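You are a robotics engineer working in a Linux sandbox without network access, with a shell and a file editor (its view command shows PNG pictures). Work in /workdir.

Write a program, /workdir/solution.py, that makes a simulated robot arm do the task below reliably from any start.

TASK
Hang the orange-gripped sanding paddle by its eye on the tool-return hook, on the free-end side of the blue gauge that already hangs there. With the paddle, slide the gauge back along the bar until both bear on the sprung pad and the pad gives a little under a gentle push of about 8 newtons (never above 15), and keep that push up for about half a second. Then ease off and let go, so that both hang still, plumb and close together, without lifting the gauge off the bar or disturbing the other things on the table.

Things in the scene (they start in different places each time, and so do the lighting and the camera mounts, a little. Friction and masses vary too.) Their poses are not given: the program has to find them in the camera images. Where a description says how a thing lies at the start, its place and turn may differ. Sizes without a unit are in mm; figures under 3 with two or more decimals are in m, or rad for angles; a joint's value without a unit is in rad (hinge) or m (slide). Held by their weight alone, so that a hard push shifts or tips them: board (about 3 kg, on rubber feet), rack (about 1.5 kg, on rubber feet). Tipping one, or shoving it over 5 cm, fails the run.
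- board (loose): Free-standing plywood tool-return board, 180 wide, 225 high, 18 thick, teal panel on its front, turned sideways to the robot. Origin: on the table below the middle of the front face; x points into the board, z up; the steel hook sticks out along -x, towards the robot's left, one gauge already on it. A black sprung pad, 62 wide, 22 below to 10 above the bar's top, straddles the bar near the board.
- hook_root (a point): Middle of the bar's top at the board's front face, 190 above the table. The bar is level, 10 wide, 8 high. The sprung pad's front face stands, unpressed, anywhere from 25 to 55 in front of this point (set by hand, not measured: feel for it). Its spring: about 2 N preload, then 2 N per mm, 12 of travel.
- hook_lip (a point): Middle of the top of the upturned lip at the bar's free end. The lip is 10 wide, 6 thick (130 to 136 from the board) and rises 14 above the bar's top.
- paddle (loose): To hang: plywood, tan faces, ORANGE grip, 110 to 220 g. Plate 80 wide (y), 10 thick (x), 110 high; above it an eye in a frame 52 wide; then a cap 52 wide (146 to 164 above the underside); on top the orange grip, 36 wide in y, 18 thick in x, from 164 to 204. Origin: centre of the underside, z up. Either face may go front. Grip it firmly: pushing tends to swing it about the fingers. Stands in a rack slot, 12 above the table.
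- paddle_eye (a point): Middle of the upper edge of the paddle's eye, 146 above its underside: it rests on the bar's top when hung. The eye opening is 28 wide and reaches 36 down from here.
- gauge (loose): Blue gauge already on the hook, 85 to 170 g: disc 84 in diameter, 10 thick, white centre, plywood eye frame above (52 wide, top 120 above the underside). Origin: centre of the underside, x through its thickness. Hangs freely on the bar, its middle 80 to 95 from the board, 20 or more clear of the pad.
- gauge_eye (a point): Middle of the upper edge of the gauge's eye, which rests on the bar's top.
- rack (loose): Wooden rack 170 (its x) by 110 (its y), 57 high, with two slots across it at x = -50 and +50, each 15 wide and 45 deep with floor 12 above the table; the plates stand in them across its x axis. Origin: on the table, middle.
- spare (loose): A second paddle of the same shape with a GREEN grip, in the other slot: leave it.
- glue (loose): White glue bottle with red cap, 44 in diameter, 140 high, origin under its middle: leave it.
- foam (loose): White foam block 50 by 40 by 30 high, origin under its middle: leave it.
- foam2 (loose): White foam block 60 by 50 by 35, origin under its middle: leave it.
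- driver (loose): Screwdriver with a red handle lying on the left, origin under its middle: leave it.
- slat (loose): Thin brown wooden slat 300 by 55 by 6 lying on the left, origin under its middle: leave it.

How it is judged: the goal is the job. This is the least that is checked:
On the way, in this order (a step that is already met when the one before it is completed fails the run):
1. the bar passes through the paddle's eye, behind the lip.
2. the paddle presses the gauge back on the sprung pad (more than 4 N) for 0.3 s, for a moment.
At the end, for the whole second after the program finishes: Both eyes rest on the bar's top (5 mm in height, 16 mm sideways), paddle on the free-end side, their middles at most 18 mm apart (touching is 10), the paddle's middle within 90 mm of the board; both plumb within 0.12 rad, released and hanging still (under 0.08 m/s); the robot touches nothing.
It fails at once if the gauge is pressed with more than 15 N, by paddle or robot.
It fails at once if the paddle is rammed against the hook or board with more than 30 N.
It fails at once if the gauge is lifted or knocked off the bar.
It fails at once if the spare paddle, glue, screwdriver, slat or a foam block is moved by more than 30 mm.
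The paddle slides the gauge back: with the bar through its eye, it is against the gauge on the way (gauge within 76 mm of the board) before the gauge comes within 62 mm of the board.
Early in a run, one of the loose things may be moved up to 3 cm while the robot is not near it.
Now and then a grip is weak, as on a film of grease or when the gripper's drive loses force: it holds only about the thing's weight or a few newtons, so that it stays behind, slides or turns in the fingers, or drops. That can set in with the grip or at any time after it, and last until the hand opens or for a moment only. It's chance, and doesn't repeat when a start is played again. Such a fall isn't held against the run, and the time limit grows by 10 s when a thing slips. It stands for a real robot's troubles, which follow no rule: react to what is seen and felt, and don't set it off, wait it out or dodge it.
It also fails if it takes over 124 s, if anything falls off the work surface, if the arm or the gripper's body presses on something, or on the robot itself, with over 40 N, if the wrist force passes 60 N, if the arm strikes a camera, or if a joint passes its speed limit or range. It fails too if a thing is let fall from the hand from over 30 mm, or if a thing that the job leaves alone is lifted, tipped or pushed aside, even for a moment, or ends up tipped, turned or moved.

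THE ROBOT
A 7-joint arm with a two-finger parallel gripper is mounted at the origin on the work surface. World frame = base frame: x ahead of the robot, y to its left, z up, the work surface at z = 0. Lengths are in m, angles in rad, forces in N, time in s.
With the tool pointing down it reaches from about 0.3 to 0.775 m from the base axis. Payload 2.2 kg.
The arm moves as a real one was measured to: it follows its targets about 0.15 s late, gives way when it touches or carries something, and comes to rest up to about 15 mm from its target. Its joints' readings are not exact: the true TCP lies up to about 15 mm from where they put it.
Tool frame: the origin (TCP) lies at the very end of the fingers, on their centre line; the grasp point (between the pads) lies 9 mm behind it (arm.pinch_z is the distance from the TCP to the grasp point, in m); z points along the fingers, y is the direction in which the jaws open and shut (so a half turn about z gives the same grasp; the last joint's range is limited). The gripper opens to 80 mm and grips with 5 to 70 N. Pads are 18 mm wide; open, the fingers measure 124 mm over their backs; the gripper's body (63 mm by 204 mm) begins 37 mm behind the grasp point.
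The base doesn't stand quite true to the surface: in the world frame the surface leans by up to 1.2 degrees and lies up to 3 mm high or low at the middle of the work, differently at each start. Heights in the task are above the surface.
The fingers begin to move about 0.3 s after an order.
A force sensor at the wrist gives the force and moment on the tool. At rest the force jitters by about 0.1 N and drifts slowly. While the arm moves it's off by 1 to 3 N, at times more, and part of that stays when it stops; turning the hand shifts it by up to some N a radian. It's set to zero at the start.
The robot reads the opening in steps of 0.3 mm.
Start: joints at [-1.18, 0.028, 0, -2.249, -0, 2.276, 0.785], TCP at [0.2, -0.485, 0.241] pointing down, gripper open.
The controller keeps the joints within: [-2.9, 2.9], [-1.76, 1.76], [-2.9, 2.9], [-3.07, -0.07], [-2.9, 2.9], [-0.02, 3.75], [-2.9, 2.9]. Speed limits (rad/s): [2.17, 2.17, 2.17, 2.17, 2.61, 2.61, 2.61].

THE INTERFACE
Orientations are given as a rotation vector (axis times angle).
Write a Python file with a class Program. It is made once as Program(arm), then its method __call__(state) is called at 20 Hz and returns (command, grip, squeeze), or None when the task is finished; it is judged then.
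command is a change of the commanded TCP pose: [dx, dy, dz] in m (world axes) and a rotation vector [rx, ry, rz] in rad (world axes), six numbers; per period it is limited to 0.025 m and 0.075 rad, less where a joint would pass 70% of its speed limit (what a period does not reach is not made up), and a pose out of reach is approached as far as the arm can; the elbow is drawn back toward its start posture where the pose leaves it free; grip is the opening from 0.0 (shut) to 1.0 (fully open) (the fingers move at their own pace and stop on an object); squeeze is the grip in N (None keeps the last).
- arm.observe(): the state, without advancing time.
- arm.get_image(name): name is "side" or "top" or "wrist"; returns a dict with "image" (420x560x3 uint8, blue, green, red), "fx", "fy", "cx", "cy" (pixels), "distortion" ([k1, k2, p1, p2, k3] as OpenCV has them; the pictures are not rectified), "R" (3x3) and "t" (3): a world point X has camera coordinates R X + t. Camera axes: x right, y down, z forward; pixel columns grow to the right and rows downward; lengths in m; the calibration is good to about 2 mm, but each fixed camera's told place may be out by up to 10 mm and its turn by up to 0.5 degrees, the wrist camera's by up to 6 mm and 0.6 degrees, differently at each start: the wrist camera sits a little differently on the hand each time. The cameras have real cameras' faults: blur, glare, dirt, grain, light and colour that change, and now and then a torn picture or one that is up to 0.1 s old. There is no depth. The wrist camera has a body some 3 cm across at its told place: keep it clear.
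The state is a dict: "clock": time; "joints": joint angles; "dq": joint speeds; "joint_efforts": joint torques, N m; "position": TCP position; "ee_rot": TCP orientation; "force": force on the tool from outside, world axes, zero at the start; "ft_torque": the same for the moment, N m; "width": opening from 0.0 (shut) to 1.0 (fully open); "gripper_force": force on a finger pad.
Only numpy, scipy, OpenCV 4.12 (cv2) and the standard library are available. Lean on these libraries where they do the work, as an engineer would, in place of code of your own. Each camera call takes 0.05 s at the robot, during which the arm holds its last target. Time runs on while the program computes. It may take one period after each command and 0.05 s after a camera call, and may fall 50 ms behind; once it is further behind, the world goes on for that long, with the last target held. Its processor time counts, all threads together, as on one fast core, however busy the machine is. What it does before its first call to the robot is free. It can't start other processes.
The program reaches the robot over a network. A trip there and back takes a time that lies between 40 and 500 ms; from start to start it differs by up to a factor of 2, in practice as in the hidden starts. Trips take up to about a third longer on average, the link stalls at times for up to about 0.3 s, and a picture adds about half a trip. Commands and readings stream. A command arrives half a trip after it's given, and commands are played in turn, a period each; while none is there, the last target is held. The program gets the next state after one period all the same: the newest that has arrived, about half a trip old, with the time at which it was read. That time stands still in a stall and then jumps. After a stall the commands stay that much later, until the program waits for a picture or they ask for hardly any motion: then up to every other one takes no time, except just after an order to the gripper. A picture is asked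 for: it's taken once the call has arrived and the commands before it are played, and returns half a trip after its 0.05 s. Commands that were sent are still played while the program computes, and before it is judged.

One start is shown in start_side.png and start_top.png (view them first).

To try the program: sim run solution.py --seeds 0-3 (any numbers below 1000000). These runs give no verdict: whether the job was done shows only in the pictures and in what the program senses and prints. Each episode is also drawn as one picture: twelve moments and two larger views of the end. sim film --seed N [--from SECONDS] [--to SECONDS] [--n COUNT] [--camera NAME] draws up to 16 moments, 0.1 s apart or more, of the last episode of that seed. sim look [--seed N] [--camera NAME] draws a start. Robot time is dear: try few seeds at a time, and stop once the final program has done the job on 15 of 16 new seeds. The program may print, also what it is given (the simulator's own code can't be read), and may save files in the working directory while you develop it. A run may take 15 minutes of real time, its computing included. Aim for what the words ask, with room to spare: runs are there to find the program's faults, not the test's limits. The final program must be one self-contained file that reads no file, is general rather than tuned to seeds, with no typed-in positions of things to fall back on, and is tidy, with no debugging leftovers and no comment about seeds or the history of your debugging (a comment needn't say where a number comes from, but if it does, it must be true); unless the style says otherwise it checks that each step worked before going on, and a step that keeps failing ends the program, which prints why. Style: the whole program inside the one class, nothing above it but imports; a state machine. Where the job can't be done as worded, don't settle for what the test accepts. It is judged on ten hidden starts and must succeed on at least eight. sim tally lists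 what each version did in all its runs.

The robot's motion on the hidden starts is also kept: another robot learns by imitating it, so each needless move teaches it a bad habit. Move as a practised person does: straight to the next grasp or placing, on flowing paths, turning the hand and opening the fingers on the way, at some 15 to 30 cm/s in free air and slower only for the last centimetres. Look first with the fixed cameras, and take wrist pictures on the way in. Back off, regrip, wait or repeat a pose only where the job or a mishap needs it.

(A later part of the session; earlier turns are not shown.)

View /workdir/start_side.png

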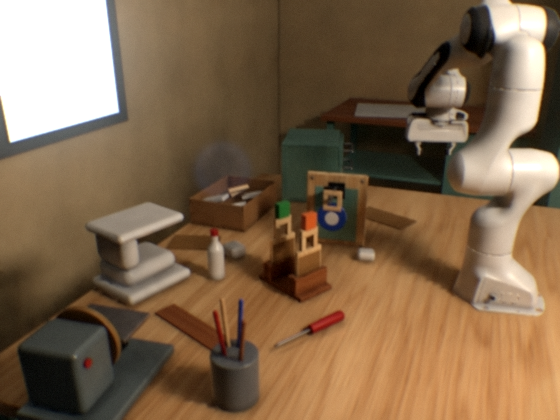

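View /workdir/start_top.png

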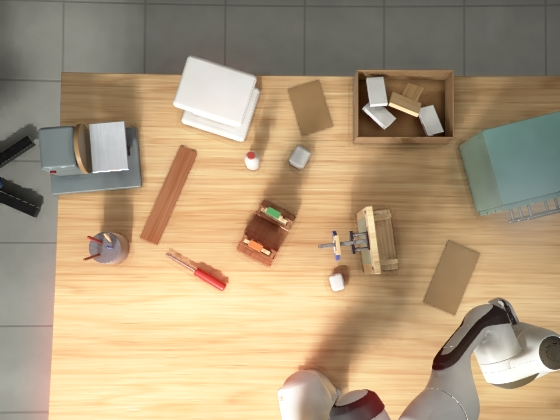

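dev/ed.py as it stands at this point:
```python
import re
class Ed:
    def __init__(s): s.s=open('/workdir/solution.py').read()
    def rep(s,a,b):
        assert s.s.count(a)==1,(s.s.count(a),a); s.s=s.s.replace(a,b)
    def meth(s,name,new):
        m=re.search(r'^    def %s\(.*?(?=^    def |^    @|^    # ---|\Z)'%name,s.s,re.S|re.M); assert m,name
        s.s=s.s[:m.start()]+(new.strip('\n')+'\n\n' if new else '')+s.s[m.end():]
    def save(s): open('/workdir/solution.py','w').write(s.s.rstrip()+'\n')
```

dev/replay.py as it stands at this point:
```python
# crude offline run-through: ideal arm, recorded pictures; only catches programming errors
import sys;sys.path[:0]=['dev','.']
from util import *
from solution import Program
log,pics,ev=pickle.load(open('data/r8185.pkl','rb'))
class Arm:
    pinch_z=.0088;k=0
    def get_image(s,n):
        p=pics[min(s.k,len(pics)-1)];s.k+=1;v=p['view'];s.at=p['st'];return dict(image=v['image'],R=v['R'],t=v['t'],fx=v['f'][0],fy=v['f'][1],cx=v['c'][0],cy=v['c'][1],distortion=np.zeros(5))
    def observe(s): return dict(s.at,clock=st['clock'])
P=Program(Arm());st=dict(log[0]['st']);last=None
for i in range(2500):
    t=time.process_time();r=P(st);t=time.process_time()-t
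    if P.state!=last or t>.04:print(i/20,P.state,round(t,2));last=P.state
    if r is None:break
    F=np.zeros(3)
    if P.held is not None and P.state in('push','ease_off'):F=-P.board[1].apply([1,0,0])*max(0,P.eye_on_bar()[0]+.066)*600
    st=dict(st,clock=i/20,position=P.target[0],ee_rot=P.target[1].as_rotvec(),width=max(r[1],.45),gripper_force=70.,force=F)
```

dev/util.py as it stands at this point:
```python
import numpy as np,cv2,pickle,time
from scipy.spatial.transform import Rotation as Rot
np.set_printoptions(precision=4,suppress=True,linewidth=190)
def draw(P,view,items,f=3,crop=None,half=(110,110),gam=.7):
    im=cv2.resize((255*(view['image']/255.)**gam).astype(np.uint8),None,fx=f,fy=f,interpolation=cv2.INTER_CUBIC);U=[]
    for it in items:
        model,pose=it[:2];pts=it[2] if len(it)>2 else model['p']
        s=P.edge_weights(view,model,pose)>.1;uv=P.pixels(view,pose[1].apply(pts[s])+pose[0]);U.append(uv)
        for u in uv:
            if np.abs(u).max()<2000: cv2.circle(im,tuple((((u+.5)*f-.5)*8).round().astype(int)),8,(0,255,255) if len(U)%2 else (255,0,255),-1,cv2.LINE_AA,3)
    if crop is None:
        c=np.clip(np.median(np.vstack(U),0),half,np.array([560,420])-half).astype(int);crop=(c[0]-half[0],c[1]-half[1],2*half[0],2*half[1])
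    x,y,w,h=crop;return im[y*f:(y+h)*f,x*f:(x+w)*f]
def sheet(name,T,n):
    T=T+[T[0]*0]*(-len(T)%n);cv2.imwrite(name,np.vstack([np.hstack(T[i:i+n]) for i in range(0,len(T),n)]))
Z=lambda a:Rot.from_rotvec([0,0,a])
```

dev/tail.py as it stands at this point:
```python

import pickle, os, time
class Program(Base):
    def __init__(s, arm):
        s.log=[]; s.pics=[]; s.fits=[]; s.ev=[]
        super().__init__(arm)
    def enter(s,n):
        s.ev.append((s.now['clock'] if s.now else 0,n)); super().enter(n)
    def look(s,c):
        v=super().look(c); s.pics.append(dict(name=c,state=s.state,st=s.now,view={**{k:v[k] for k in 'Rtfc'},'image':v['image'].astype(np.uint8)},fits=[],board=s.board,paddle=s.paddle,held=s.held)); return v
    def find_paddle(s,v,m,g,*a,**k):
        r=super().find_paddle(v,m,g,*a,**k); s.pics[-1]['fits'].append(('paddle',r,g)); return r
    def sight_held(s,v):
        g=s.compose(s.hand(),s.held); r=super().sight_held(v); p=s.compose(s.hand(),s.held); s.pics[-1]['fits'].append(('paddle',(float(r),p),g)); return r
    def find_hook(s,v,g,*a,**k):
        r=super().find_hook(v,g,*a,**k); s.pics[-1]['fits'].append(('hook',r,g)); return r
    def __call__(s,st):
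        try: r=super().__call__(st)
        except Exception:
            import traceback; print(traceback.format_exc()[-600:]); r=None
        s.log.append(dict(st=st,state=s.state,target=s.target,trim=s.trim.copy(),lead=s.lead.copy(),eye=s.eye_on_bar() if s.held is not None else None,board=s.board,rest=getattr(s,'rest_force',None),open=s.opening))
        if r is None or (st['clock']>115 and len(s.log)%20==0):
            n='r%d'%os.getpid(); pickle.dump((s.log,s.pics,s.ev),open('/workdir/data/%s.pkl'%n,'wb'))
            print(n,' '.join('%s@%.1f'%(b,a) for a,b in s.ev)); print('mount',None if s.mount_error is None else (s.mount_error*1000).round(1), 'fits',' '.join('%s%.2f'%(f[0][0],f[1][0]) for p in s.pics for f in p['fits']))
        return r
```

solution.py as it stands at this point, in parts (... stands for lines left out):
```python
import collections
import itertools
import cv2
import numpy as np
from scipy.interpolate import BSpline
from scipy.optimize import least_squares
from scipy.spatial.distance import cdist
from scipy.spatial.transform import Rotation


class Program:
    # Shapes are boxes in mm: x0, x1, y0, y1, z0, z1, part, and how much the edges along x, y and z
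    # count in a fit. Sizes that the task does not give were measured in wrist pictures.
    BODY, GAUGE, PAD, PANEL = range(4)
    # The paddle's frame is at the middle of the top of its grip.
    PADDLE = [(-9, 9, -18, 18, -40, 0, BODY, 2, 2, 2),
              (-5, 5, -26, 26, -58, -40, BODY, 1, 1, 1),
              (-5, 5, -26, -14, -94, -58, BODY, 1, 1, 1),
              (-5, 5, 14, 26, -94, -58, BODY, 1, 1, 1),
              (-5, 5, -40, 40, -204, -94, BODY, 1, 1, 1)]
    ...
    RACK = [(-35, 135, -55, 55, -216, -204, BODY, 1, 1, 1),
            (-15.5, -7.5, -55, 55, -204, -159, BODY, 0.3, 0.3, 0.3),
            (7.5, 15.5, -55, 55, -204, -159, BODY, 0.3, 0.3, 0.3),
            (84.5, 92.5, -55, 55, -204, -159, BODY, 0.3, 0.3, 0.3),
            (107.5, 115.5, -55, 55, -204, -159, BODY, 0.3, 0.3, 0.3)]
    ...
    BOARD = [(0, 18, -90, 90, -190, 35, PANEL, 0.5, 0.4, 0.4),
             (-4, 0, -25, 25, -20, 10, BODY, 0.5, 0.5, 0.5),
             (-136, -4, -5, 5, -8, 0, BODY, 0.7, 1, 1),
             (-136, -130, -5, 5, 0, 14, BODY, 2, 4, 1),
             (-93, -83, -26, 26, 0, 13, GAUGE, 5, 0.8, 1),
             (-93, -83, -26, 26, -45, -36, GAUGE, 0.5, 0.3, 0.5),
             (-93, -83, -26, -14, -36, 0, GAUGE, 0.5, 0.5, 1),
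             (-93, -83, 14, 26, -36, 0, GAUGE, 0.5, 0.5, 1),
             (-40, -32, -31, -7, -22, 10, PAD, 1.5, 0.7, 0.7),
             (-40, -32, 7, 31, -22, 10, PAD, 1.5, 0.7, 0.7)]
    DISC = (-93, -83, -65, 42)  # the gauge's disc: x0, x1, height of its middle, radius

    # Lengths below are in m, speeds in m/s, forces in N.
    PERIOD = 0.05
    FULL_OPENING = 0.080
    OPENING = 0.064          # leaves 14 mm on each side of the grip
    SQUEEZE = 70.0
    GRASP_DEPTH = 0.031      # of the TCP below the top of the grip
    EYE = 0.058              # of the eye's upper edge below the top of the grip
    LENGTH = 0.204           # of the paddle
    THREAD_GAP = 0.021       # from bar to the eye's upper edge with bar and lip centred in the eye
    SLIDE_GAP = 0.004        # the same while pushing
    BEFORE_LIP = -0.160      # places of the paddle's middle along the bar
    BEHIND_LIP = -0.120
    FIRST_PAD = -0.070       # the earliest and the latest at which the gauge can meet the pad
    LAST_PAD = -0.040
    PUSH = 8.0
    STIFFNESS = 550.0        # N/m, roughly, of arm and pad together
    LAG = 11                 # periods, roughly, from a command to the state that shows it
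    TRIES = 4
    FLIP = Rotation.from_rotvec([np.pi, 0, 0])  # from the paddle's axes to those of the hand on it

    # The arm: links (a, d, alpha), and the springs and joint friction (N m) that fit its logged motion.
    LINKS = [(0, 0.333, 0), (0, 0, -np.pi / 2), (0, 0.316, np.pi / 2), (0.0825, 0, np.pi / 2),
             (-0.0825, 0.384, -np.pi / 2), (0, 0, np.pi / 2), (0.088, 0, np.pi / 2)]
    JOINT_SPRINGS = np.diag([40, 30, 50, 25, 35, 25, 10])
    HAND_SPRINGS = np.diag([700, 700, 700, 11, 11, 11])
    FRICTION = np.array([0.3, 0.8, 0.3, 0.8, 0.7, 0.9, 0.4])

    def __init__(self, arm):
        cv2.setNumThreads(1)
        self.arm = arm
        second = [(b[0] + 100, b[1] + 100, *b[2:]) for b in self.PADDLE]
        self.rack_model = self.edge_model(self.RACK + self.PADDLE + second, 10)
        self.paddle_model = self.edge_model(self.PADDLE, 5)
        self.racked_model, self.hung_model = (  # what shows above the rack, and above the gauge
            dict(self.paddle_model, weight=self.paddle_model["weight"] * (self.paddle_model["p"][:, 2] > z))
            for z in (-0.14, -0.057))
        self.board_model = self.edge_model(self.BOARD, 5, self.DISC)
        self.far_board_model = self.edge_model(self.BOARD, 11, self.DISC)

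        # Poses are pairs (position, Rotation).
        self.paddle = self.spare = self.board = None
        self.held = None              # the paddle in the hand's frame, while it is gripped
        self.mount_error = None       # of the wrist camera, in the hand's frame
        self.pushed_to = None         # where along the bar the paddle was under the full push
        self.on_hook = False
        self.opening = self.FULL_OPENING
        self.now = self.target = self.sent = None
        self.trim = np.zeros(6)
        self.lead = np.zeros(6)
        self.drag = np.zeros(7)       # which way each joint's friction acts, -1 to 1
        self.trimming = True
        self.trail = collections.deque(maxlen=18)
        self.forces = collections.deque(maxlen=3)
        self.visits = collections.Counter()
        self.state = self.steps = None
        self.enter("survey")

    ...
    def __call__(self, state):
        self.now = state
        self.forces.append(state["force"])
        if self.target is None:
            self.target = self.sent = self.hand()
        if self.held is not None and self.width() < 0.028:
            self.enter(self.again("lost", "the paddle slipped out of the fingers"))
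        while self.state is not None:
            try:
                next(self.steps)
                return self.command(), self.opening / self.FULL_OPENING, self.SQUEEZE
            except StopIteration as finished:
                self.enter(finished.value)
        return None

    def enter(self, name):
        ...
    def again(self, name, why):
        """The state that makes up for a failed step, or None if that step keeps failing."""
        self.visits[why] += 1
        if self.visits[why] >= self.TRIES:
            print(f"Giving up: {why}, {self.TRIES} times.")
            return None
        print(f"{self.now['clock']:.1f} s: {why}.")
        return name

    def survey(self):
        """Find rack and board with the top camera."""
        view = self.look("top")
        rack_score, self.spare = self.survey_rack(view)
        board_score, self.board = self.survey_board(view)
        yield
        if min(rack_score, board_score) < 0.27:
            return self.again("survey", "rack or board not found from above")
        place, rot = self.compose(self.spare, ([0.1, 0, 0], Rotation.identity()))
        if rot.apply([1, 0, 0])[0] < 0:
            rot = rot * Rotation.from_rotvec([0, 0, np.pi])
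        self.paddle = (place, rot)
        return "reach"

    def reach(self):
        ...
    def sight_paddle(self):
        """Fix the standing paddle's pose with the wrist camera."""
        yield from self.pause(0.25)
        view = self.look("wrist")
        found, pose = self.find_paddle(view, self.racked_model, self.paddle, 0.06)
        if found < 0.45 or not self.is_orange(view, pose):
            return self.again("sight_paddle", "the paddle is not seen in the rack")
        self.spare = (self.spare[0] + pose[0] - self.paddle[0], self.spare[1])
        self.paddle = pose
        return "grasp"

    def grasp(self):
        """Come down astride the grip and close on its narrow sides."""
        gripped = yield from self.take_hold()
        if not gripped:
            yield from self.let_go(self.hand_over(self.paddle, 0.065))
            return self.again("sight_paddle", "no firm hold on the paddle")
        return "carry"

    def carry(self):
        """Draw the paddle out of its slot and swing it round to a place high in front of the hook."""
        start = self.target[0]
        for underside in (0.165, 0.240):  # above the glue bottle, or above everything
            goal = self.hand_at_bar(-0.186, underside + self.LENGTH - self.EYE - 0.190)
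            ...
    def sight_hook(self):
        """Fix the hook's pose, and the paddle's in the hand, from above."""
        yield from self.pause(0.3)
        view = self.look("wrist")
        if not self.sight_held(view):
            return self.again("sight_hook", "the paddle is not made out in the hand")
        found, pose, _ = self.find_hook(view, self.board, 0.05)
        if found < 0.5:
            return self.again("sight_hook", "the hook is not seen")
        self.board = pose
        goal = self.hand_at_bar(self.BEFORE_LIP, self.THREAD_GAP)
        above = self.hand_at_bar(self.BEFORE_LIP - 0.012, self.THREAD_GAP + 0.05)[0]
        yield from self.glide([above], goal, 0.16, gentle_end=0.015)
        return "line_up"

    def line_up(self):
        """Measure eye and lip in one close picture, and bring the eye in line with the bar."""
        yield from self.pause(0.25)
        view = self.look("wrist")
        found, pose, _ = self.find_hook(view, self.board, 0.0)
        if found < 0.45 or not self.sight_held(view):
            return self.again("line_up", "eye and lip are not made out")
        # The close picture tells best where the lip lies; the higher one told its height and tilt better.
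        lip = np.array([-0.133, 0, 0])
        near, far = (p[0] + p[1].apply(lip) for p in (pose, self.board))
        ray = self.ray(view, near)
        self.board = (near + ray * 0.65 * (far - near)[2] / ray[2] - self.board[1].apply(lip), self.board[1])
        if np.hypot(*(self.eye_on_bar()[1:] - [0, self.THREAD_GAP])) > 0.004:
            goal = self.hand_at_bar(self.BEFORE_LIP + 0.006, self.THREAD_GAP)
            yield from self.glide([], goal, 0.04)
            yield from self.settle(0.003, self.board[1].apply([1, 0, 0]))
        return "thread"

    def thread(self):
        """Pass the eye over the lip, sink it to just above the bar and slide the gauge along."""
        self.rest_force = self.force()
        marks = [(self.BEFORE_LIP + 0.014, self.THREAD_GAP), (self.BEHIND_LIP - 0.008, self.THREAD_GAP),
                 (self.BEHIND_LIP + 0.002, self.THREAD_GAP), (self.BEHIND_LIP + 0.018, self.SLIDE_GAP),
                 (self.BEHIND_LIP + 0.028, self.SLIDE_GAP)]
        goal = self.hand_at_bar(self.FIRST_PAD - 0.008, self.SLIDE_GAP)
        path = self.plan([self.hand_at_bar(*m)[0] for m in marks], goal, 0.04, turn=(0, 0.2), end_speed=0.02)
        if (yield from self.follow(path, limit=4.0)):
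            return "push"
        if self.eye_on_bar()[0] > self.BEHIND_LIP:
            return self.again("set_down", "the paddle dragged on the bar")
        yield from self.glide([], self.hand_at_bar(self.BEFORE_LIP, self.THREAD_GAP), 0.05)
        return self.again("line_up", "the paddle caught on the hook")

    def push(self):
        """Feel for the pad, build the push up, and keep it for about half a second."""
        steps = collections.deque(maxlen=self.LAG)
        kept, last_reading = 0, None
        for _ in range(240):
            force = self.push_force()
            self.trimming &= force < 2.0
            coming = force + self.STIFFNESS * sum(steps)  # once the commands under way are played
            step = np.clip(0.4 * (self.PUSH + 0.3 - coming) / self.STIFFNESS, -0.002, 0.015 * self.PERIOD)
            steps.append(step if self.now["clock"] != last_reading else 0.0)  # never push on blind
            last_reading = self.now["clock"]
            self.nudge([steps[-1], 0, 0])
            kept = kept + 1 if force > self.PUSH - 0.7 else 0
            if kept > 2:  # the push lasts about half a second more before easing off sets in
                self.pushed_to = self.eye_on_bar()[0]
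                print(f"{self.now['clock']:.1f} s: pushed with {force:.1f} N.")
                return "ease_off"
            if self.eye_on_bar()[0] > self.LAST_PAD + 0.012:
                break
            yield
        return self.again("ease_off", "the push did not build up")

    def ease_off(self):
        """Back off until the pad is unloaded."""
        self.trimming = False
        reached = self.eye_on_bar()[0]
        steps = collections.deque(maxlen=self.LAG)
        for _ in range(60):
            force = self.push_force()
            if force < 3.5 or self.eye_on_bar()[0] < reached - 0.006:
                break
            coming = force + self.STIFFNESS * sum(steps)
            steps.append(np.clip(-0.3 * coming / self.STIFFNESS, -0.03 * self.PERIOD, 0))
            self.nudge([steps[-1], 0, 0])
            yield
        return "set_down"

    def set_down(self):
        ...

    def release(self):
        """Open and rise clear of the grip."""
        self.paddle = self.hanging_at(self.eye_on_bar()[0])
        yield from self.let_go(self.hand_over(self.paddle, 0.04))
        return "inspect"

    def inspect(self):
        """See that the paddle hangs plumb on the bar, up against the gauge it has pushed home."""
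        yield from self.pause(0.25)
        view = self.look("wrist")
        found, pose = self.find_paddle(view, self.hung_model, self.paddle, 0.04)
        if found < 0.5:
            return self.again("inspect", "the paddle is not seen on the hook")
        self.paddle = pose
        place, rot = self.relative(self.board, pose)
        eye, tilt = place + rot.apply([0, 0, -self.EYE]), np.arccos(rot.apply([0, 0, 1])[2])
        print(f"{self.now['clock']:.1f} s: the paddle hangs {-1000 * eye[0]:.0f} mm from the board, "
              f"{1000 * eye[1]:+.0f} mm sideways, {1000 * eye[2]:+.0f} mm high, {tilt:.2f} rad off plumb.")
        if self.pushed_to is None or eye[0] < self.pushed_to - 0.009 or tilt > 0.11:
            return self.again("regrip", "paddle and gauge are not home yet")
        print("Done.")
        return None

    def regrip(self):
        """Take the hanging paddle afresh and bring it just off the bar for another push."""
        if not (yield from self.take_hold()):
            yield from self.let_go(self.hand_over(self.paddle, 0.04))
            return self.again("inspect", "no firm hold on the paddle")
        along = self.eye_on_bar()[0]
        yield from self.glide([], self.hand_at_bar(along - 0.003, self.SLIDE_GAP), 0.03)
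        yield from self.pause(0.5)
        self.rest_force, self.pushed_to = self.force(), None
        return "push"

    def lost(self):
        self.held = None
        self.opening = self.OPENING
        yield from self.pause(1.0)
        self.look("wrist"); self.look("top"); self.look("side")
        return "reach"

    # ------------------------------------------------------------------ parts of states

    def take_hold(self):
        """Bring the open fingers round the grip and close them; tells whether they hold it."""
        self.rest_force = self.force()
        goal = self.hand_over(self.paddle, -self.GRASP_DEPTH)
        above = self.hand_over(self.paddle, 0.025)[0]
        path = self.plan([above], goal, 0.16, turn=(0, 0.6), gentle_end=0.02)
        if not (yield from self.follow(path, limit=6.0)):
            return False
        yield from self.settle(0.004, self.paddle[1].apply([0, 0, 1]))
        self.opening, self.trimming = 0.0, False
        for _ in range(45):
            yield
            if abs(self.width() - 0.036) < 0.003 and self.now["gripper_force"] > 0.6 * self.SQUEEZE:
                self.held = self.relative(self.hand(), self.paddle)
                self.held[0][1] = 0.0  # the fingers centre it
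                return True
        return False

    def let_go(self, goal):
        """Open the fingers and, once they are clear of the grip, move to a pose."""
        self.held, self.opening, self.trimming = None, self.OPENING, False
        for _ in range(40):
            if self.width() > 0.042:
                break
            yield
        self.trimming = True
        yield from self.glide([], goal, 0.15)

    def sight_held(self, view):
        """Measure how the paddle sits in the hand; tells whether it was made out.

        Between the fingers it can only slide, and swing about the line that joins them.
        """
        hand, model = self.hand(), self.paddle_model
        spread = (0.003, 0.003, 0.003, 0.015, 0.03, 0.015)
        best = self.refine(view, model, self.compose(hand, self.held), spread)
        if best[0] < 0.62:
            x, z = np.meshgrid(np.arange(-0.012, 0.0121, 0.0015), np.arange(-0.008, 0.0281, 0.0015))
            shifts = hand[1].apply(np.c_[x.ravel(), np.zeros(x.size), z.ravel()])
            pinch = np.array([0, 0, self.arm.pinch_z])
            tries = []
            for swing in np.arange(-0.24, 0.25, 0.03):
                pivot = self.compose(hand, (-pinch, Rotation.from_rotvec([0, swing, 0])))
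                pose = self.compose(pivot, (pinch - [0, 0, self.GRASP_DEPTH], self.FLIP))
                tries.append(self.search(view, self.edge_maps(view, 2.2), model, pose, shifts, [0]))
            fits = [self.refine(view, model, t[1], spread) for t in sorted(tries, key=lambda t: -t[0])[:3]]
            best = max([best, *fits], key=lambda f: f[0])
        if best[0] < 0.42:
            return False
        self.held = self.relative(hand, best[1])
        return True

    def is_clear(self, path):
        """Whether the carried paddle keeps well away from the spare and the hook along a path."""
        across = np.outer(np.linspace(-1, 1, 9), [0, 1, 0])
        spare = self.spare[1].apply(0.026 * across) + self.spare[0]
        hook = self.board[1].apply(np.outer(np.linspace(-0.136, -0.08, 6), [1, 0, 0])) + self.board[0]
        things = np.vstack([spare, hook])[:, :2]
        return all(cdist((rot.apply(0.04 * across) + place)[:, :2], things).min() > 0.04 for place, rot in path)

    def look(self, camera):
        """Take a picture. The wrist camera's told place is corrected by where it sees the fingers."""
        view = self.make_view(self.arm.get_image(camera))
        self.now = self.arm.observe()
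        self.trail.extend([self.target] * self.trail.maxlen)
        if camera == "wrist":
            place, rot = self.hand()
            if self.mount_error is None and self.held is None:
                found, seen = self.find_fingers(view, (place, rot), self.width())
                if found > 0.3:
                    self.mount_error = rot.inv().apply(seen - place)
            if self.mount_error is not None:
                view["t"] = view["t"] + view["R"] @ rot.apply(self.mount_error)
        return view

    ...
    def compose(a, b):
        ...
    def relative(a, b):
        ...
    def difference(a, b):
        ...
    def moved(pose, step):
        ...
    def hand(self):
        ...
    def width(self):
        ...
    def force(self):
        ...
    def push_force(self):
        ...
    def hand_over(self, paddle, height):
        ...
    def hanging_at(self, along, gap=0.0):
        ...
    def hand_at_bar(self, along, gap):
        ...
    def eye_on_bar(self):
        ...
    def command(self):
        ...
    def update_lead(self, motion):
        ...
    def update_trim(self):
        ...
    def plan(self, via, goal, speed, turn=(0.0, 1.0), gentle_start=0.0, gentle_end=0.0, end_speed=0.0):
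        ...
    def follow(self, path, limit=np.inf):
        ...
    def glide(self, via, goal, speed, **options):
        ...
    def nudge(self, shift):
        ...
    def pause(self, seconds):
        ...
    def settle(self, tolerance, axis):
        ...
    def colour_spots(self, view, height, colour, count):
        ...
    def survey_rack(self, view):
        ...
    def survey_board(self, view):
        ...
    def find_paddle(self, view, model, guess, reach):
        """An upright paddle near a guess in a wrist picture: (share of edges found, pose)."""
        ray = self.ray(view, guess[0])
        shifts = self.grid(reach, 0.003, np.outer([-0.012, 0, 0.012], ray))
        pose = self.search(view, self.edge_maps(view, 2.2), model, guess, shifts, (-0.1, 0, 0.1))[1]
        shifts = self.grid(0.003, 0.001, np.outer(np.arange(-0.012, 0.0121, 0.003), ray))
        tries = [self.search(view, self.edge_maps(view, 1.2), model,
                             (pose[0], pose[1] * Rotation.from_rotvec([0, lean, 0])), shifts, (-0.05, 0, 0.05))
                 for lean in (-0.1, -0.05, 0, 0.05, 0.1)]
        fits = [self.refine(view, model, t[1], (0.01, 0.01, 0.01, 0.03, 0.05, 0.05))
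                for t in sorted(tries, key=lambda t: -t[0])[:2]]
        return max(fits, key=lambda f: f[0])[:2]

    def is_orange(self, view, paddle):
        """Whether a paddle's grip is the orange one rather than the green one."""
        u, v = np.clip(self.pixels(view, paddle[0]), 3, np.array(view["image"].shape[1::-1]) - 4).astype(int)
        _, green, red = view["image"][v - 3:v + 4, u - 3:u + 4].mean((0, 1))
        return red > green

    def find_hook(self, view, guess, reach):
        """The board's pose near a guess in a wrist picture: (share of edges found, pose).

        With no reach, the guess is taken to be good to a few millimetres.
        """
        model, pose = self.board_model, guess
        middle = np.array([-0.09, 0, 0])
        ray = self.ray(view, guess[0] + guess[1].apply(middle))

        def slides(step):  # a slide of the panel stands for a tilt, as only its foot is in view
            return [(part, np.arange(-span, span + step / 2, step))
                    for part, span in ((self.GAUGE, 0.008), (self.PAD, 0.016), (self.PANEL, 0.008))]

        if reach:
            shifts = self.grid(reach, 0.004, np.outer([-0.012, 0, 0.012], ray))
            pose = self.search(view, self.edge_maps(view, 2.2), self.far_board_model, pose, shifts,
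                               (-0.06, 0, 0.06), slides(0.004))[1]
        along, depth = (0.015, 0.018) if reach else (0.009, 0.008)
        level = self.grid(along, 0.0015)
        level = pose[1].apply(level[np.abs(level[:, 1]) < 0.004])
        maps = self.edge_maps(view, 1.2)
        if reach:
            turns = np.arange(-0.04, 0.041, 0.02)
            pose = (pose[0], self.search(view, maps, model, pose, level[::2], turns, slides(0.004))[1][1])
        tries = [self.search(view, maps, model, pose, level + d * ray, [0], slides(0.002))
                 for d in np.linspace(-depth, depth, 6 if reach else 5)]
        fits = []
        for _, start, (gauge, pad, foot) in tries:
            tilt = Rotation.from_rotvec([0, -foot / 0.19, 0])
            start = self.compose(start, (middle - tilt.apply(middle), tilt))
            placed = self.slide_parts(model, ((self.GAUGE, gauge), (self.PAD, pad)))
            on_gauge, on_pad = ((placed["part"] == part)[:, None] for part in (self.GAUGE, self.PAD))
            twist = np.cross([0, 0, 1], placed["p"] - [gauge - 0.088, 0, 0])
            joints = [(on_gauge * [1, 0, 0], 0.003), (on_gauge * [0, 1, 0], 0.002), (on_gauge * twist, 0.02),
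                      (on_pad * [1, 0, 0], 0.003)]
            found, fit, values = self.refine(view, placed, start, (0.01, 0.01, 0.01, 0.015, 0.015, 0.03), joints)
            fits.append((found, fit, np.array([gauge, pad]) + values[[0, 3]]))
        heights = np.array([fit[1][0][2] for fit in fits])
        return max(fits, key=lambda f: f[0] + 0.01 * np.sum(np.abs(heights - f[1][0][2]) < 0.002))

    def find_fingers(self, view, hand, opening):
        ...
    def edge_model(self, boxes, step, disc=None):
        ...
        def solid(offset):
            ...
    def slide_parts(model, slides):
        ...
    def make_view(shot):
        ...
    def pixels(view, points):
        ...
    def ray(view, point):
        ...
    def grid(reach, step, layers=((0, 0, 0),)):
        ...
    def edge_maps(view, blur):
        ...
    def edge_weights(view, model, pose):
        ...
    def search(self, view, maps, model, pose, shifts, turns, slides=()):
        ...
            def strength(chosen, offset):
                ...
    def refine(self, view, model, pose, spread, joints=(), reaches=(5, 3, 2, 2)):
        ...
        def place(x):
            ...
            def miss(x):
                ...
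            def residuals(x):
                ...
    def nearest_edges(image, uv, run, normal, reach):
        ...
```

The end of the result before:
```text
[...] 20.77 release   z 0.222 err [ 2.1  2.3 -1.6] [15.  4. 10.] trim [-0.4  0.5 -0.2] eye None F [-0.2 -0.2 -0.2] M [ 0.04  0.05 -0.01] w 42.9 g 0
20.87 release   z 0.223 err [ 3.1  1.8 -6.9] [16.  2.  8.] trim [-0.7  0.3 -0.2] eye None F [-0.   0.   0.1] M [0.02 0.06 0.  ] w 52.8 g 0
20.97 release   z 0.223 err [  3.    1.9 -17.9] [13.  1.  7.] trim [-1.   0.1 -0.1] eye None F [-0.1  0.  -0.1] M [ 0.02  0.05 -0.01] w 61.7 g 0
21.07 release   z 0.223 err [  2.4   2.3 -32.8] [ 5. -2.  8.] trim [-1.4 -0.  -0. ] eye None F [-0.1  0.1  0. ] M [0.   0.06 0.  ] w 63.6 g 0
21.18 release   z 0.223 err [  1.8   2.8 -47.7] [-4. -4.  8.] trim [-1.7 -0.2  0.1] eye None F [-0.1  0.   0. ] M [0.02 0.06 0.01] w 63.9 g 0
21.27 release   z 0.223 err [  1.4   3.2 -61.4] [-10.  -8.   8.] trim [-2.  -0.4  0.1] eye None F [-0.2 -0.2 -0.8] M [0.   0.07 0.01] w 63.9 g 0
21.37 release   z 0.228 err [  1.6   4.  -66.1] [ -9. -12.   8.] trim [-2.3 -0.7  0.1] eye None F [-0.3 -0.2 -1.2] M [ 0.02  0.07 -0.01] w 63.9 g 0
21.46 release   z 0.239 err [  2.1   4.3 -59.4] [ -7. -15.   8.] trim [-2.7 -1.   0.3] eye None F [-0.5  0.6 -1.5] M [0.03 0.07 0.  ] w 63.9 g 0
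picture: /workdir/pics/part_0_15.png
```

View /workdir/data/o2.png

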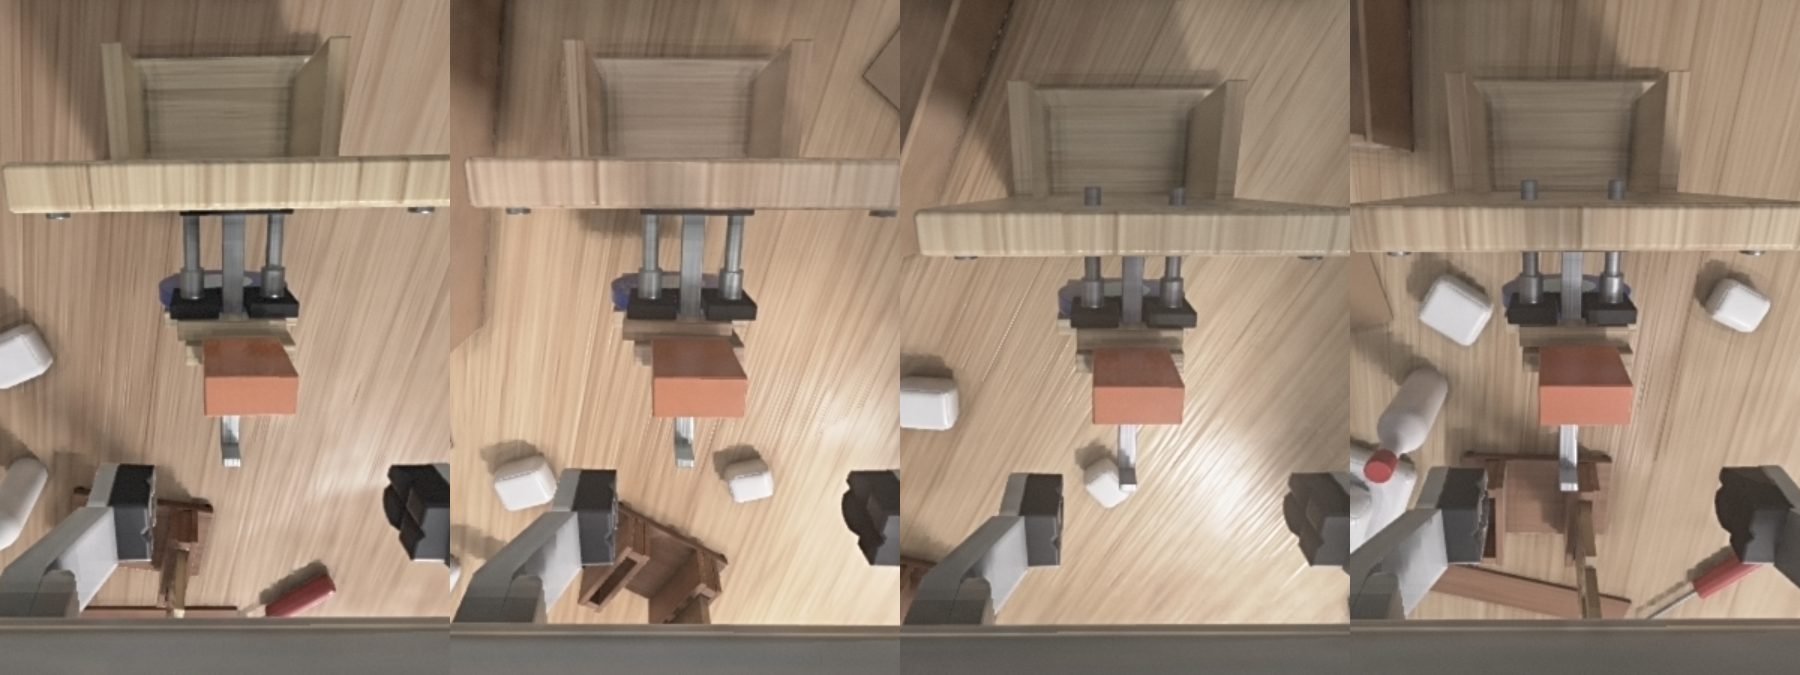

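```bash
cd /workdir; python3 - <<'E'
import sys;sys.path.insert(0,'dev')
from ed import Ed
e=Ed()
e.rep("GRASP_DEPTH = 0.031 ","GRASP_DEPTH = 0.028 ")
e.rep("    SQUEEZE = 70.0\n","    FIRM, LIGHT = 70.0, 5.0  # grips; the light one lets the paddle swing between the fingers\n")
e.rep("        self.opening = self.FULL_OPENING\n","        self.opening, self.squeeze = self.FULL_OPENING, self.FIRM\n")
e.rep("self.FULL_OPENING, self.SQUEEZE","self.FULL_OPENING, self.squeeze")
e.rep("        self.on_hook = False\n","")
e.rep("if force < 3.5 or","if force < 3.0 or")
e.rep("np.clip(-0.3 * coming / self.STIFFNESS","np.clip(-0.3 * (coming + 1.5) / self.STIFFNESS")
e.rep('''            return self.again("sight_paddle", "the paddle is not seen in the rack")''','''            return self.again("hunt" if self.visits[why] else "sight_paddle", why)''')
e.rep('''        if found < 0.45 or not self.is_orange(view, pose):
''','''        if found < 0.5 or not self.is_orange(view, pose):
            why = "the paddle is not seen in the rack"
''')
e.rep('''        self.spare = (self.spare[0] + pose[0] - self.paddle[0], self.spare[1])
''','''        self.spare = (pose[0] - self.spare[1].apply([0.1, 0, 0]), self.spare[1])
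''')
e.meth("grasp",'''
    def grasp(self):
        """Come down astride the grip and close on its narrow sides."""
        if (yield from self.take_hold(self.hand_over(self.paddle, -self.GRASP_DEPTH), self.FIRM)):
            return "carry"
        yield from self.let_go(self.hand_over(self.paddle, 0.065))
        return self.again("sight_paddle", "no firm hold on the paddle")
''')
e.rep('''        if found < 0.5:
            return self.again("sight_hook", "the hook is not seen")''','''        if found < 0.56:
            yield from self.glide([], self.moved(self.target, np.array([0, 0, 0.04, 0, 0, 0])), 0.15)
            return self.again("sight_hook", "the hook is not seen")''')
e.rep('''        if np.hypot(*(self.eye_on_bar()[1:]''','''        if np.hypot(*(self.eye_on_bar()[1:]''')
e.rep('''        return self.again("line_up", "the paddle caught on the hook")''','''        why = "the paddle caught on the hook"
        if self.visits[why]:  # a fresh look did not help: the bar's height is the least certain
            self.board = self.moved(self.board, np.array([0, 0, 0.007 * (-2) ** (self.visits[why] - 1), 0, 0, 0]))
        return self.again("line_up", why)''')
e.meth("inspect",'''
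    def inspect(self):
        """See that the paddle hangs plumb on the bar, up against the gauge it has pushed home."""
        yield from self.pause(0.25)
        view = self.look("wrist")
        found, pose = self.find_paddle(view, self.hung_model, self.paddle, 0.04)
        if found < 0.55 or not self.is_orange(view, pose):
            why = "the paddle is not seen on the hook"
            return self.again("hunt" if self.visits[why] > 1 else "inspect", why)
        place, rot = self.relative(self.board, pose)
        eye, tilt = place + rot.apply([0, 0, -self.EYE]), np.arccos(rot.apply([0, 0, 1])[2])
        on_bar = abs(eye[1]) < 0.014 and abs(eye[2]) < 0.012
        ray = self.board[1].inv().apply(self.ray(view, pose[0]))
        if on_bar:  # the bar's height tells the distance better than the grip's size does
            eye -= ray * eye[2] / ray[2]
            pose = self.compose(self.hanging_at(eye[0]), ([0, eye[1], 0], Rotation.identity()))
        self.paddle = pose
        if not on_bar or self.pushed_to is None or eye[0] < self.pushed_to - 0.011 or tilt > 0.11:
            return self.again("regrip", "paddle and gauge are not home yet")
        self.say(f"done; the paddle hangs {-1000 * eye[0]:.0f} mm from the board, {tilt:.2f} rad off plumb")
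        return None
''')
e.meth("regrip",'''
    def regrip(self):
        """Take the hanging paddle afresh and bring it just off the bar for another push."""
        if not (yield from self.take_hold(self.hand_over(self.paddle, -self.GRASP_DEPTH), self.FIRM)):
            yield from self.let_go(self.hand_over(self.paddle, 0.04))
            return self.again("inspect", "no firm hold on the paddle")
        along = max(self.eye_on_bar()[0] - 0.003, self.BEHIND_LIP)
        yield from self.glide([], self.hand_at_bar(along, self.SLIDE_GAP), 0.03)
        yield from self.pause(0.6)
        self.rest_force, self.pushed_to = self.force(), None
        return "push"
''')
e.meth("lost",'''
    def lost(self):
        """The fingers have shut on nothing: go to where the paddle must have stayed."""
        along, aside, gap = self.eye_on_bar()
        if along > -0.130 and abs(aside) < 0.015 and gap < 0.03:
            self.paddle = self.hanging_at(min(along, self.LAST_PAD))
            yield from self.let_go(self.hand_over(self.paddle, 0.04))
            return "inspect"
        self.held, self.opening = None, self.OPENING
        return "reach" if np.linalg.norm((self.hand()[0] - self.paddle[0])[:2]) < 0.02 else "hunt"

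    def hunt(self):
        """Look down from high up for a paddle that has fallen."""
        why = "the fallen paddle is not seen"
        aside = self.target[1].apply([(0, -0.15, 0.25, -0.1)[self.visits[why]], 0, 0])
        corner = np.r_[self.target[0][:2], 0.34]
        yield from self.glide([corner], (corner + aside * [1, 1, 0], self.target[1]), 0.25)
        yield from self.pause(0.5)
        found, pose = self.find_fallen(self.look("wrist"))
        if found < 0.5:
            return self.again("hunt", why)
        self.paddle = pose
        return "pick_up"

    def pick_up(self):
        """Pinch the fallen paddle's grip from above, and stand it up by swinging it about its foot."""
        goal = self.choose_pinch()
        if goal is None:
            print("Giving up: the paddle lies where the hand cannot get at it.")
            return None
        look = self.compose(goal, ([0, 0, -0.085], Rotation.identity()))
        yield from self.glide([np.r_[look[0][:2], self.target[0][2]]] * 2, look, 0.25, turn=(0, 0.5))
        yield from self.pause(0.4)
        found, pose = self.find_paddle(self.look("wrist"), self.paddle_model, self.paddle, 0.012)
        if found < 0.45:
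            return self.again("hunt", "the fallen paddle is not made out from near")
        goal = self.compose(pose, self.relative(self.paddle, goal))
        self.paddle = pose
        leaning = pose[1].apply([0, 0, 1])[2] < 0.97
        if not (yield from self.take_hold(goal, self.LIGHT if leaning else self.FIRM)):
            yield from self.let_go(look)
            return self.again("hunt", "no hold on the fallen paddle")
        if leaning:
            *via, upright = self.standing_up(self.target)
            yield from self.glide([pose[0] for pose in via], upright, 0.12)
            yield from self.pause(0.4)
            self.held, self.squeeze = self.relative(self.hand_over(pose, -self.GRASP_DEPTH), pose), self.FIRM
            yield from self.pause(0.4)
        return "carry"
''')
e.meth("take_hold",'''
    def take_hold(self, goal, squeeze):
        """Bring the open fingers round the grip and close them; tells whether they hold it."""
        self.rest_force = self.force()
        axis = goal[1].apply([0, 0, 1])
        path = self.plan([goal[0] - 0.053 * axis], goal, 0.16, turn=(0, 0.6), gentle_end=0.02)
        if not (yield from self.follow(path, limit=6.0)) and (goal[0] - self.hand()[0]) @ axis > 0.008:
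            return False
        yield from self.settle(0.004, axis)
        self.opening, self.squeeze, self.trimming = 0.0, squeeze, False
        for _ in range(45):
            yield
            if abs(self.width() - 0.036) < 0.003 and self.now["gripper_force"] > 0.6 * squeeze:
                self.held = self.relative(self.hand(), self.paddle)
                self.held[0][1] = 0.0  # the fingers centre it
                self.trimming = True
                return True
        return False
''')
e.rep('''    def look(self, camera):''','''    def standing_up(self, pinch):
        """The hand's poses that swing the pinched paddle upright about its foot, ending hand down."""
        foot = self.paddle[0] + self.paddle[1].apply([0, 0, -self.LENGTH])
        swing, level = (Rotation.align_vectors([0, 0, 1], axis)[0]
                        for axis in (self.paddle[1].apply([0, 0, 1]), pinch[1].apply([0, 0, -1])))
        reach = pinch[0] + pinch[1].apply([0, 0, -self.arm.pinch_z]) - foot
        poses = []
        for share in (0.2, 0.4, 0.6, 0.8, 1.0):
            pivot = (foot + 1.02 * (swing ** share).apply(reach), level ** share * pinch[1])
            poses.append(self.compose(pivot, ([0, 0, self.arm.pinch_z], Rotation.identity())))
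        return poses

    def choose_pinch(self):
        """The hand's pose on the fallen paddle that keeps it best clear of board and rack, if any does."""
        rack = self.rack_model["p"]
        rack = rack[(rack[:, 0] < 0.05) | (rack[:, 2] < -0.158)]
        things = np.vstack([self.spare[1].apply(rack) + self.spare[0],
                            self.board[1].apply(self.board_model["p"]) + self.board[0]])
        pinch = self.paddle[0] + self.paddle[1].apply([0, 0, self.arm.pinch_z - self.GRASP_DEPTH])
        pinch[2] += 0.003
        jaw = self.paddle[1].apply([0, 1, 0])
        best = (0.0, None)
        for side, tilt in itertools.product((1, -1), (0, -0.4, 0.4)):
            rot = Rotation.align_vectors([side * jaw, [0, 0, -1]], [[0, 1, 0], [0, 0, 1]], [np.inf, 1])[0]
            facing = rot.apply([1, 0, 0])
            if not -2.2 < np.arctan2(facing[1], facing[0]) - np.arctan2(pinch[1], pinch[0]) + 0.3 < 1.5:
                continue  # too near the end of the last joint's range, or the long way round from the hook
            rot = rot * Rotation.from_rotvec([0, tilt, 0])
            goal = (pinch + rot.apply([0, 0, self.arm.pinch_z]), rot)
            way = [self.compose(goal, ([0, 0, -back], Rotation.identity())) for back in (0, 0.04, 0.085)]
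            room = min(self.hand_clearance(pose, things) for pose in way + self.standing_up(goal))
            best = max(best, (min(room, 0.02) - 0.005 * abs(tilt), goal), key=lambda b: b[0])
        return best[1]

    def hand_clearance(self, pose, points):
        """The least distance from some world points to the hand at a pose."""
        local = pose[1].inv().apply(points - pose[0])[:, None]
        boxes = np.array(self.HAND) / 1000
        return np.linalg.norm(local - np.clip(local, boxes[:, 0::2], boxes[:, 1::2]), axis=2).min()

    def look(self, camera):''')
e.rep('''radius

''','''radius
    # Room for the fingers, the gripper's body, the wrist and the camera, in the hand's frame.
    HAND = [(-11, 11, -54, 54, -46, 0), (-32, 32, -102, 102, -120, -46),
            (-55, 55, -55, 55, -400, -120), (30, 98, -40, -4, -125, -75)]

''') if e.s.count("radius\n\n")==1 else 1/0
e.rep('''    def is_orange(''','''    def find_fallen(self, view):
        """A paddle that stands, leans or lies anywhere in a wrist picture: (share of edges found, pose)."""
        blue, green, red = cv2.split(cv2.GaussianBlur(view["image"], (0, 0), 3))
        orange = np.minimum(red - green, 2.5 * (green - blue))
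        orange -= cv2.GaussianBlur(orange, (0, 0), 25)
        eye, maps, tries = -view["R"].T @ view["t"], self.edge_maps(view, 1.5), []
        for _ in range(2):
            spot = cv2.minMaxLoc(orange)[3]
            near = cv2.circle(np.zeros_like(orange), spot, 30, 1, -1)
            moments = cv2.moments(near * np.maximum(orange - 0.6 * orange.max(), 0))
            middle = np.array([moments["m10"], moments["m01"]]) / (moments["m00"] + 1e-9)
            orange[near > 0] = 0
            ray = view["R"].T @ np.r_[(middle - view["c"]) / view["f"], 1]
            for lean in np.radians([0, 18, 36, 52, 66, 78, 89, 102]):
                grip = eye + ray * (max(0.012, 0.008 + 0.184 * np.cos(lean)) - eye[2]) / ray[2]
                for yaw in np.radians(np.arange(0, 360, 7.5)):
                    rot = Rotation.from_euler("yz", [lean, yaw])
                    tries.append(self.search(view, maps, self.far_paddle_model,
                                             (grip + rot.apply([0, 0, 0.02]), rot), self.grid(0.008, 0.004), [0]))
        fits = [self.refine(view, self.paddle_model, t[1], (0.01, 0.01, 0.01, 0.1, 0.1, 0.1), reaches=(7, 5, 3, 2, 2))
                for t in sorted(tries, key=lambda t: -t[0])[:8]]
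        return max(fits, key=lambda f: f[0] * self.is_orange(view, f[1]))[:2]

    def is_orange(''')
e.rep("        self.racked_model, self.hung_model","        self.far_paddle_model = self.edge_model(self.PADDLE, 11)\n        self.racked_model, self.hung_model")
e.rep("self.pixels(view, paddle[0]), 3,","self.pixels(view, paddle[0] + paddle[1].apply([0, 0, -0.01])), 3,")
e.rep('''        print(f"{self.now['clock']:.1f} s: {why}.")
        return name
''','''        self.say(why)
        return name

    def say(self, text):
        print(f"{self.now['clock']:.1f} s: {text}.")
''')
e.rep('''print(f"{self.now['clock']:.1f} s: pushed with {force:.1f} N.")''','''self.say(f"pushed with {force:.1f} N")''')
e.rep("np.arange(-0.24, 0.25, 0.03)","np.arange(-0.42, 0.43, 0.03)")
e.rep('"""An upright paddle near a guess','"""A paddle near a guess')
e.save()
t=open('dev/tail.py').read()
t=t.replace("    def find_hook","    def find_fallen(s,v):\n        r=super().find_fallen(v); s.pics[-1]['fits'].append(('paddle',r,r[1])); return r\n    def find_hook")
t=t.replace("        s.log.append(","""        if DROP and r is not None and not getattr(s,'dropped',0) and s.state==DROP[0]:
            s.n=getattr(s,'n',0)+1
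        if DROP and r is not None and getattr(s,'n',0)>=DROP[1] and getattr(s,'dropped',0)<DROP[2]:
            s.dropped=getattr(s,'dropped',0)+1; r=(r[0],0.5,r[2])
        s.log.append(""").replace("import pickle, os, time","import pickle, os, time\nDROP=None")
open('dev/tail.py','w').write(t)
E
cat > dev/mk.sh <<'E'
sed 's/^class Program:/class Base:/' /workdir/solution.py | cat - /workdir/dev/tail.py | sed "s/^DROP=None/DROP=${1:-None}/" > /workdir/dev/dbg.py
E
OMP_NUM_THREADS=1 python3 dev/replay.py | head -20
cat > dev/t8.py <<'E'
import sys;sys.path[:0]=['dev','.']
from util import *
from solution import Program
class A: pinch_z=.0088
P=Program(A);log,pics,ev=pickle.load(open('data/r15490.pkl','rb'));p=pics[1];v=dict(p['view'],maps={});v['image']=v['image'].astype(np.float32)
t=time.time();print(P.find_fallen(v),time.time()-t)
P.board=p['board'];P.spare=(np.array([.51,.27,.216]),Z(.2))
for yaw in range(0,360,45):
    P.paddle=(np.array([.5,.05,.01]),Rot.from_euler('yz',[89,yaw],degrees=True));g=P.choose_pinch();print(yaw,g and (g[0],g[1].as_euler('xyz'),P.standing_up(g)[-1][0],P.standing_up(g)[-1][1].as_euler('xyz')))
E
OMP_NUM_THREADS=1 python3 dev/t8.py
```

```text
0.0 survey 0.37
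0.05 reach 0.0
2.95 sight_paddle 0.0
3.2 grasp 0.2
4.25 carry 0.0
6.55 sight_hook 0.0
6.85 sight_hook 0.72
7.95 line_up 0.0
8.2 line_up 0.3
8.4 thread 0.0
10.5 push 0.0
13.0 s: pushed with 7.5 N.
13.05 ease_off 0.0
13.25 set_down 0.0
14.75 release 0.0
15.65 inspect 0.0
15.8 s: paddle and gauge are not home yet.
15.9 regrip 0.12
17.65 push 0.0
19.6 s: pushed with 7.5 N.
(0.8392221463156153, (array([0.6099, 0.2937, 0.221 ]), Rotation.from_matrix(array([[-0.9811,  0.1912, -0.0314],
                            [-0.1918, -0.9813,  0.0171],
                            [-0.0275,  0.0228,  0.9994]])))) 0.94095778465271
0 (array([0.4808, 0.05  , 0.0039]), array([ 3.1416,  0.    , -0.    ]), array([0.293 , 0.05  , 0.1862]), array([ 3.1416,  0.    , -0.    ]))
45 (array([0.4864, 0.0364, 0.0039]), array([-3.1416,  0.    , -2.3562]), array([ 0.3536, -0.0964,  0.1862]), array([-3.1416,  0.    , -2.3562]))
90 None
135 (array([0.516 , 0.034 , 0.0046]), array([-3.1416, -0.4   , -0.7854]), array([ 0.6464, -0.0964,  0.1862]), array([-3.1416,  0.    , -0.7854]))
180 (array([0.5192, 0.05  , 0.0039]), array([-3.1416,  0.    ,  0.    ]), array([0.707 , 0.05  , 0.1862]), array([-3.1416,  0.    ,  0.    ]))
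225 (array([0.5136, 0.0636, 0.0039]), array([3.1416, 0.    , 0.7854]), array([0.6464, 0.1964, 0.1862]), array([3.1416, 0.    , 0.7854]))
270 None
315 (array([0.4864, 0.0636, 0.0039]), array([-3.1416, -0.    , -0.7854]), array([0.3536, 0.1964, 0.1862]), array([-3.1416,  0.    , -0.7854]))
```

```bash
cd /workdir; python3 - <<'E'
import sys;sys.path.insert(0,'dev')
from ed import Ed
e=Ed()
e.rep('''        return "reach" if np.linalg.norm((self.hand()[0] - self.paddle[0])[:2]) < 0.02 else "hunt"''','''        self.paddle = self.slot
        return "reach" if np.linalg.norm((self.hand()[0] - self.slot[0])[:2]) < 0.02 else "hunt"''')
e.rep('''self.spare[1])
        self.paddle = pose
''','''self.spare[1])
        self.paddle = self.slot = pose
''')
e.rep("self.paddle = self.spare = self.board = None","self.paddle = self.spare = self.board = None\n        self.slot = None              # the paddle as it stood in the rack")
e.rep('''        goal = self.compose(pose, self.relative(self.paddle, goal))
''','''        goal = self.compose(pose, self.relative(self.paddle, goal))
        if pose[1].apply([0, 1, 0]) @ goal[1].apply([0, 1, 0]) > 0:
            pose = (pose[0], pose[1] * self.ABOUT_TURN)
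''')
e.rep("rot = rot * Rotation.from_rotvec([0, 0, np.pi])","rot = rot * self.ABOUT_TURN")
e.rep("to those of the hand on it\n","to those of the hand on it\n    ABOUT_TURN = Rotation.from_rotvec([0, 0, np.pi])  # the paddle's faces are alike\n")
e.save()
E
sh dev/mk.sh "('carry',32,10)"; sim run dev/dbg.py --seeds 16-17; sh dev/mk.sh "('line_up',1,10)"; sim run dev/dbg.py --seeds 20; sh dev/mk.sh "('push',5,10)"; sim run dev/dbg.py --seeds 19
```

```text
seed 16: ran (51.89 s, 2.82 s of it while the program computed)
  peaks (forces smoothed over 0.04 s; joint_speed as a share of its limit): {'wrist_N': 3.42, 'joint_speed': 0.52}
  printed:
    9.3 s: the paddle is not made out in the hand.
    9.5 s: the paddle slipped out of the fingers.
    19.1 s: no hold on the fallen paddle.
    29.3 s: no hold on the fallen paddle.
    40.1 s: no hold on the fallen paddle.
    Giving up: no hold on the fallen paddle, 4 times.
    r18911 survey@0.0 reach@0.7 sight_paddle@3.4 grasp@4.2 carry@6.5 sight_hook@8.4 sight_hook@9.3 lost@9.5 hunt@9.5 pick_up@10.6 hunt@19.1 pick_up@21.0 hunt@29.3 pick_up@31.2 hunt@40.1 pick_up@42.1 None@50.2
    mount [-2.8 -1.5 -1.5] fits p0.79 p0.00 p0.54 p0.49 p0.79 p0.70 p0.73 p0.68 p0.78 p0.70
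seed 17: ran (57.04 s, 3.17 s of it while the program computed)
  peaks (forces smoothed over 0.04 s; joint_speed as a share of its limit): {'wrist_N': 8.99, 'joint_speed': 0.92}
  printed:
    9.4 s: the paddle is not made out in the hand.
    9.6 s: the paddle slipped out of the fingers.
    20.1 s: no hold on the fallen paddle.
    32.0 s: no hold on the fallen paddle.
    43.7 s: no hold on the fallen paddle.
    Giving up: no hold on the fallen paddle, 4 times.
    r18909 survey@0.0 reach@0.6 sight_paddle@3.7 grasp@4.3 carry@6.4 sight_hook@8.8 sight_hook@9.4 lost@9.6 hunt@9.6 pick_up@10.5 hunt@20.1 pick_up@22.5 hunt@32.0 pick_up@34.3 hunt@43.7 pick_up@46.0 None@55.5
    mount [ 3.4 -1.3 -2.3] fits p0.74 p0.00 p0.84 p0.68 p0.84 p0.79 p0.90 p0.80 p0.90 p0.79
seed 16 drawn, picture: /workdir/pics/film_21_16.png
seed 17 drawn, picture: /workdir/pics/film_21_17.png
2 run
seed 20: ran (20.82 s, 1.97 s of it while the program computed)
  peaks (forces smoothed over 0.04 s; joint_speed as a share of its limit): {'wrist_N': 2.99, 'joint_speed': 0.45}
  printed:
    11.8 s: the paddle slipped out of the fingers.
    17.0 s: the fallen paddle is not made out from near.
    Giving up: the paddle lies where the hand cannot get at it.
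    r21413 survey@0.0 reach@0.6 sight_paddle@3.4 grasp@4.0 carry@6.1 sight_hook@8.1 line_up@10.1 thread@11.3 lost@11.8 hunt@11.8 pick_up@13.6 hunt@17.0 pick_up@19.0 None@19.0
    mount [ 0.2 -0.2 -1. ] fits p0.89 p1.00 h0.81 h0.70 p1.00 p0.61 p0.38 p0.68
seed 20 drawn, picture: /workdir/pics/film_22_20.png
1 run
seed 19: ran (24.8 s, 0.97 s of it while the program computed)
  peaks (forces smoothed over 0.04 s; joint_speed as a share of its limit): {'wrist_N': 15.51, 'joint_speed': 0.46}
  printed:
    18.8 s: pushed with 7.5 N.
    23.3 s: done; the paddle hangs 47 mm from the board, 0.05 rad off plumb.
    r22365 survey@0.0 reach@0.6 sight_paddle@3.6 grasp@4.2 carry@6.3 sight_hook@8.6 line_up@11.2 thread@12.6 push@14.7 ease_off@18.8 set_down@19.6 release@21.1 inspect@22.6 None@23.3
    mount [-1.7 -3.5  1.5] fits p0.83 p1.00 h0.81 h0.73 p1.00 p0.80
seed 19 drawn, picture: /workdir/pics/film_23_19.png
1 run
```

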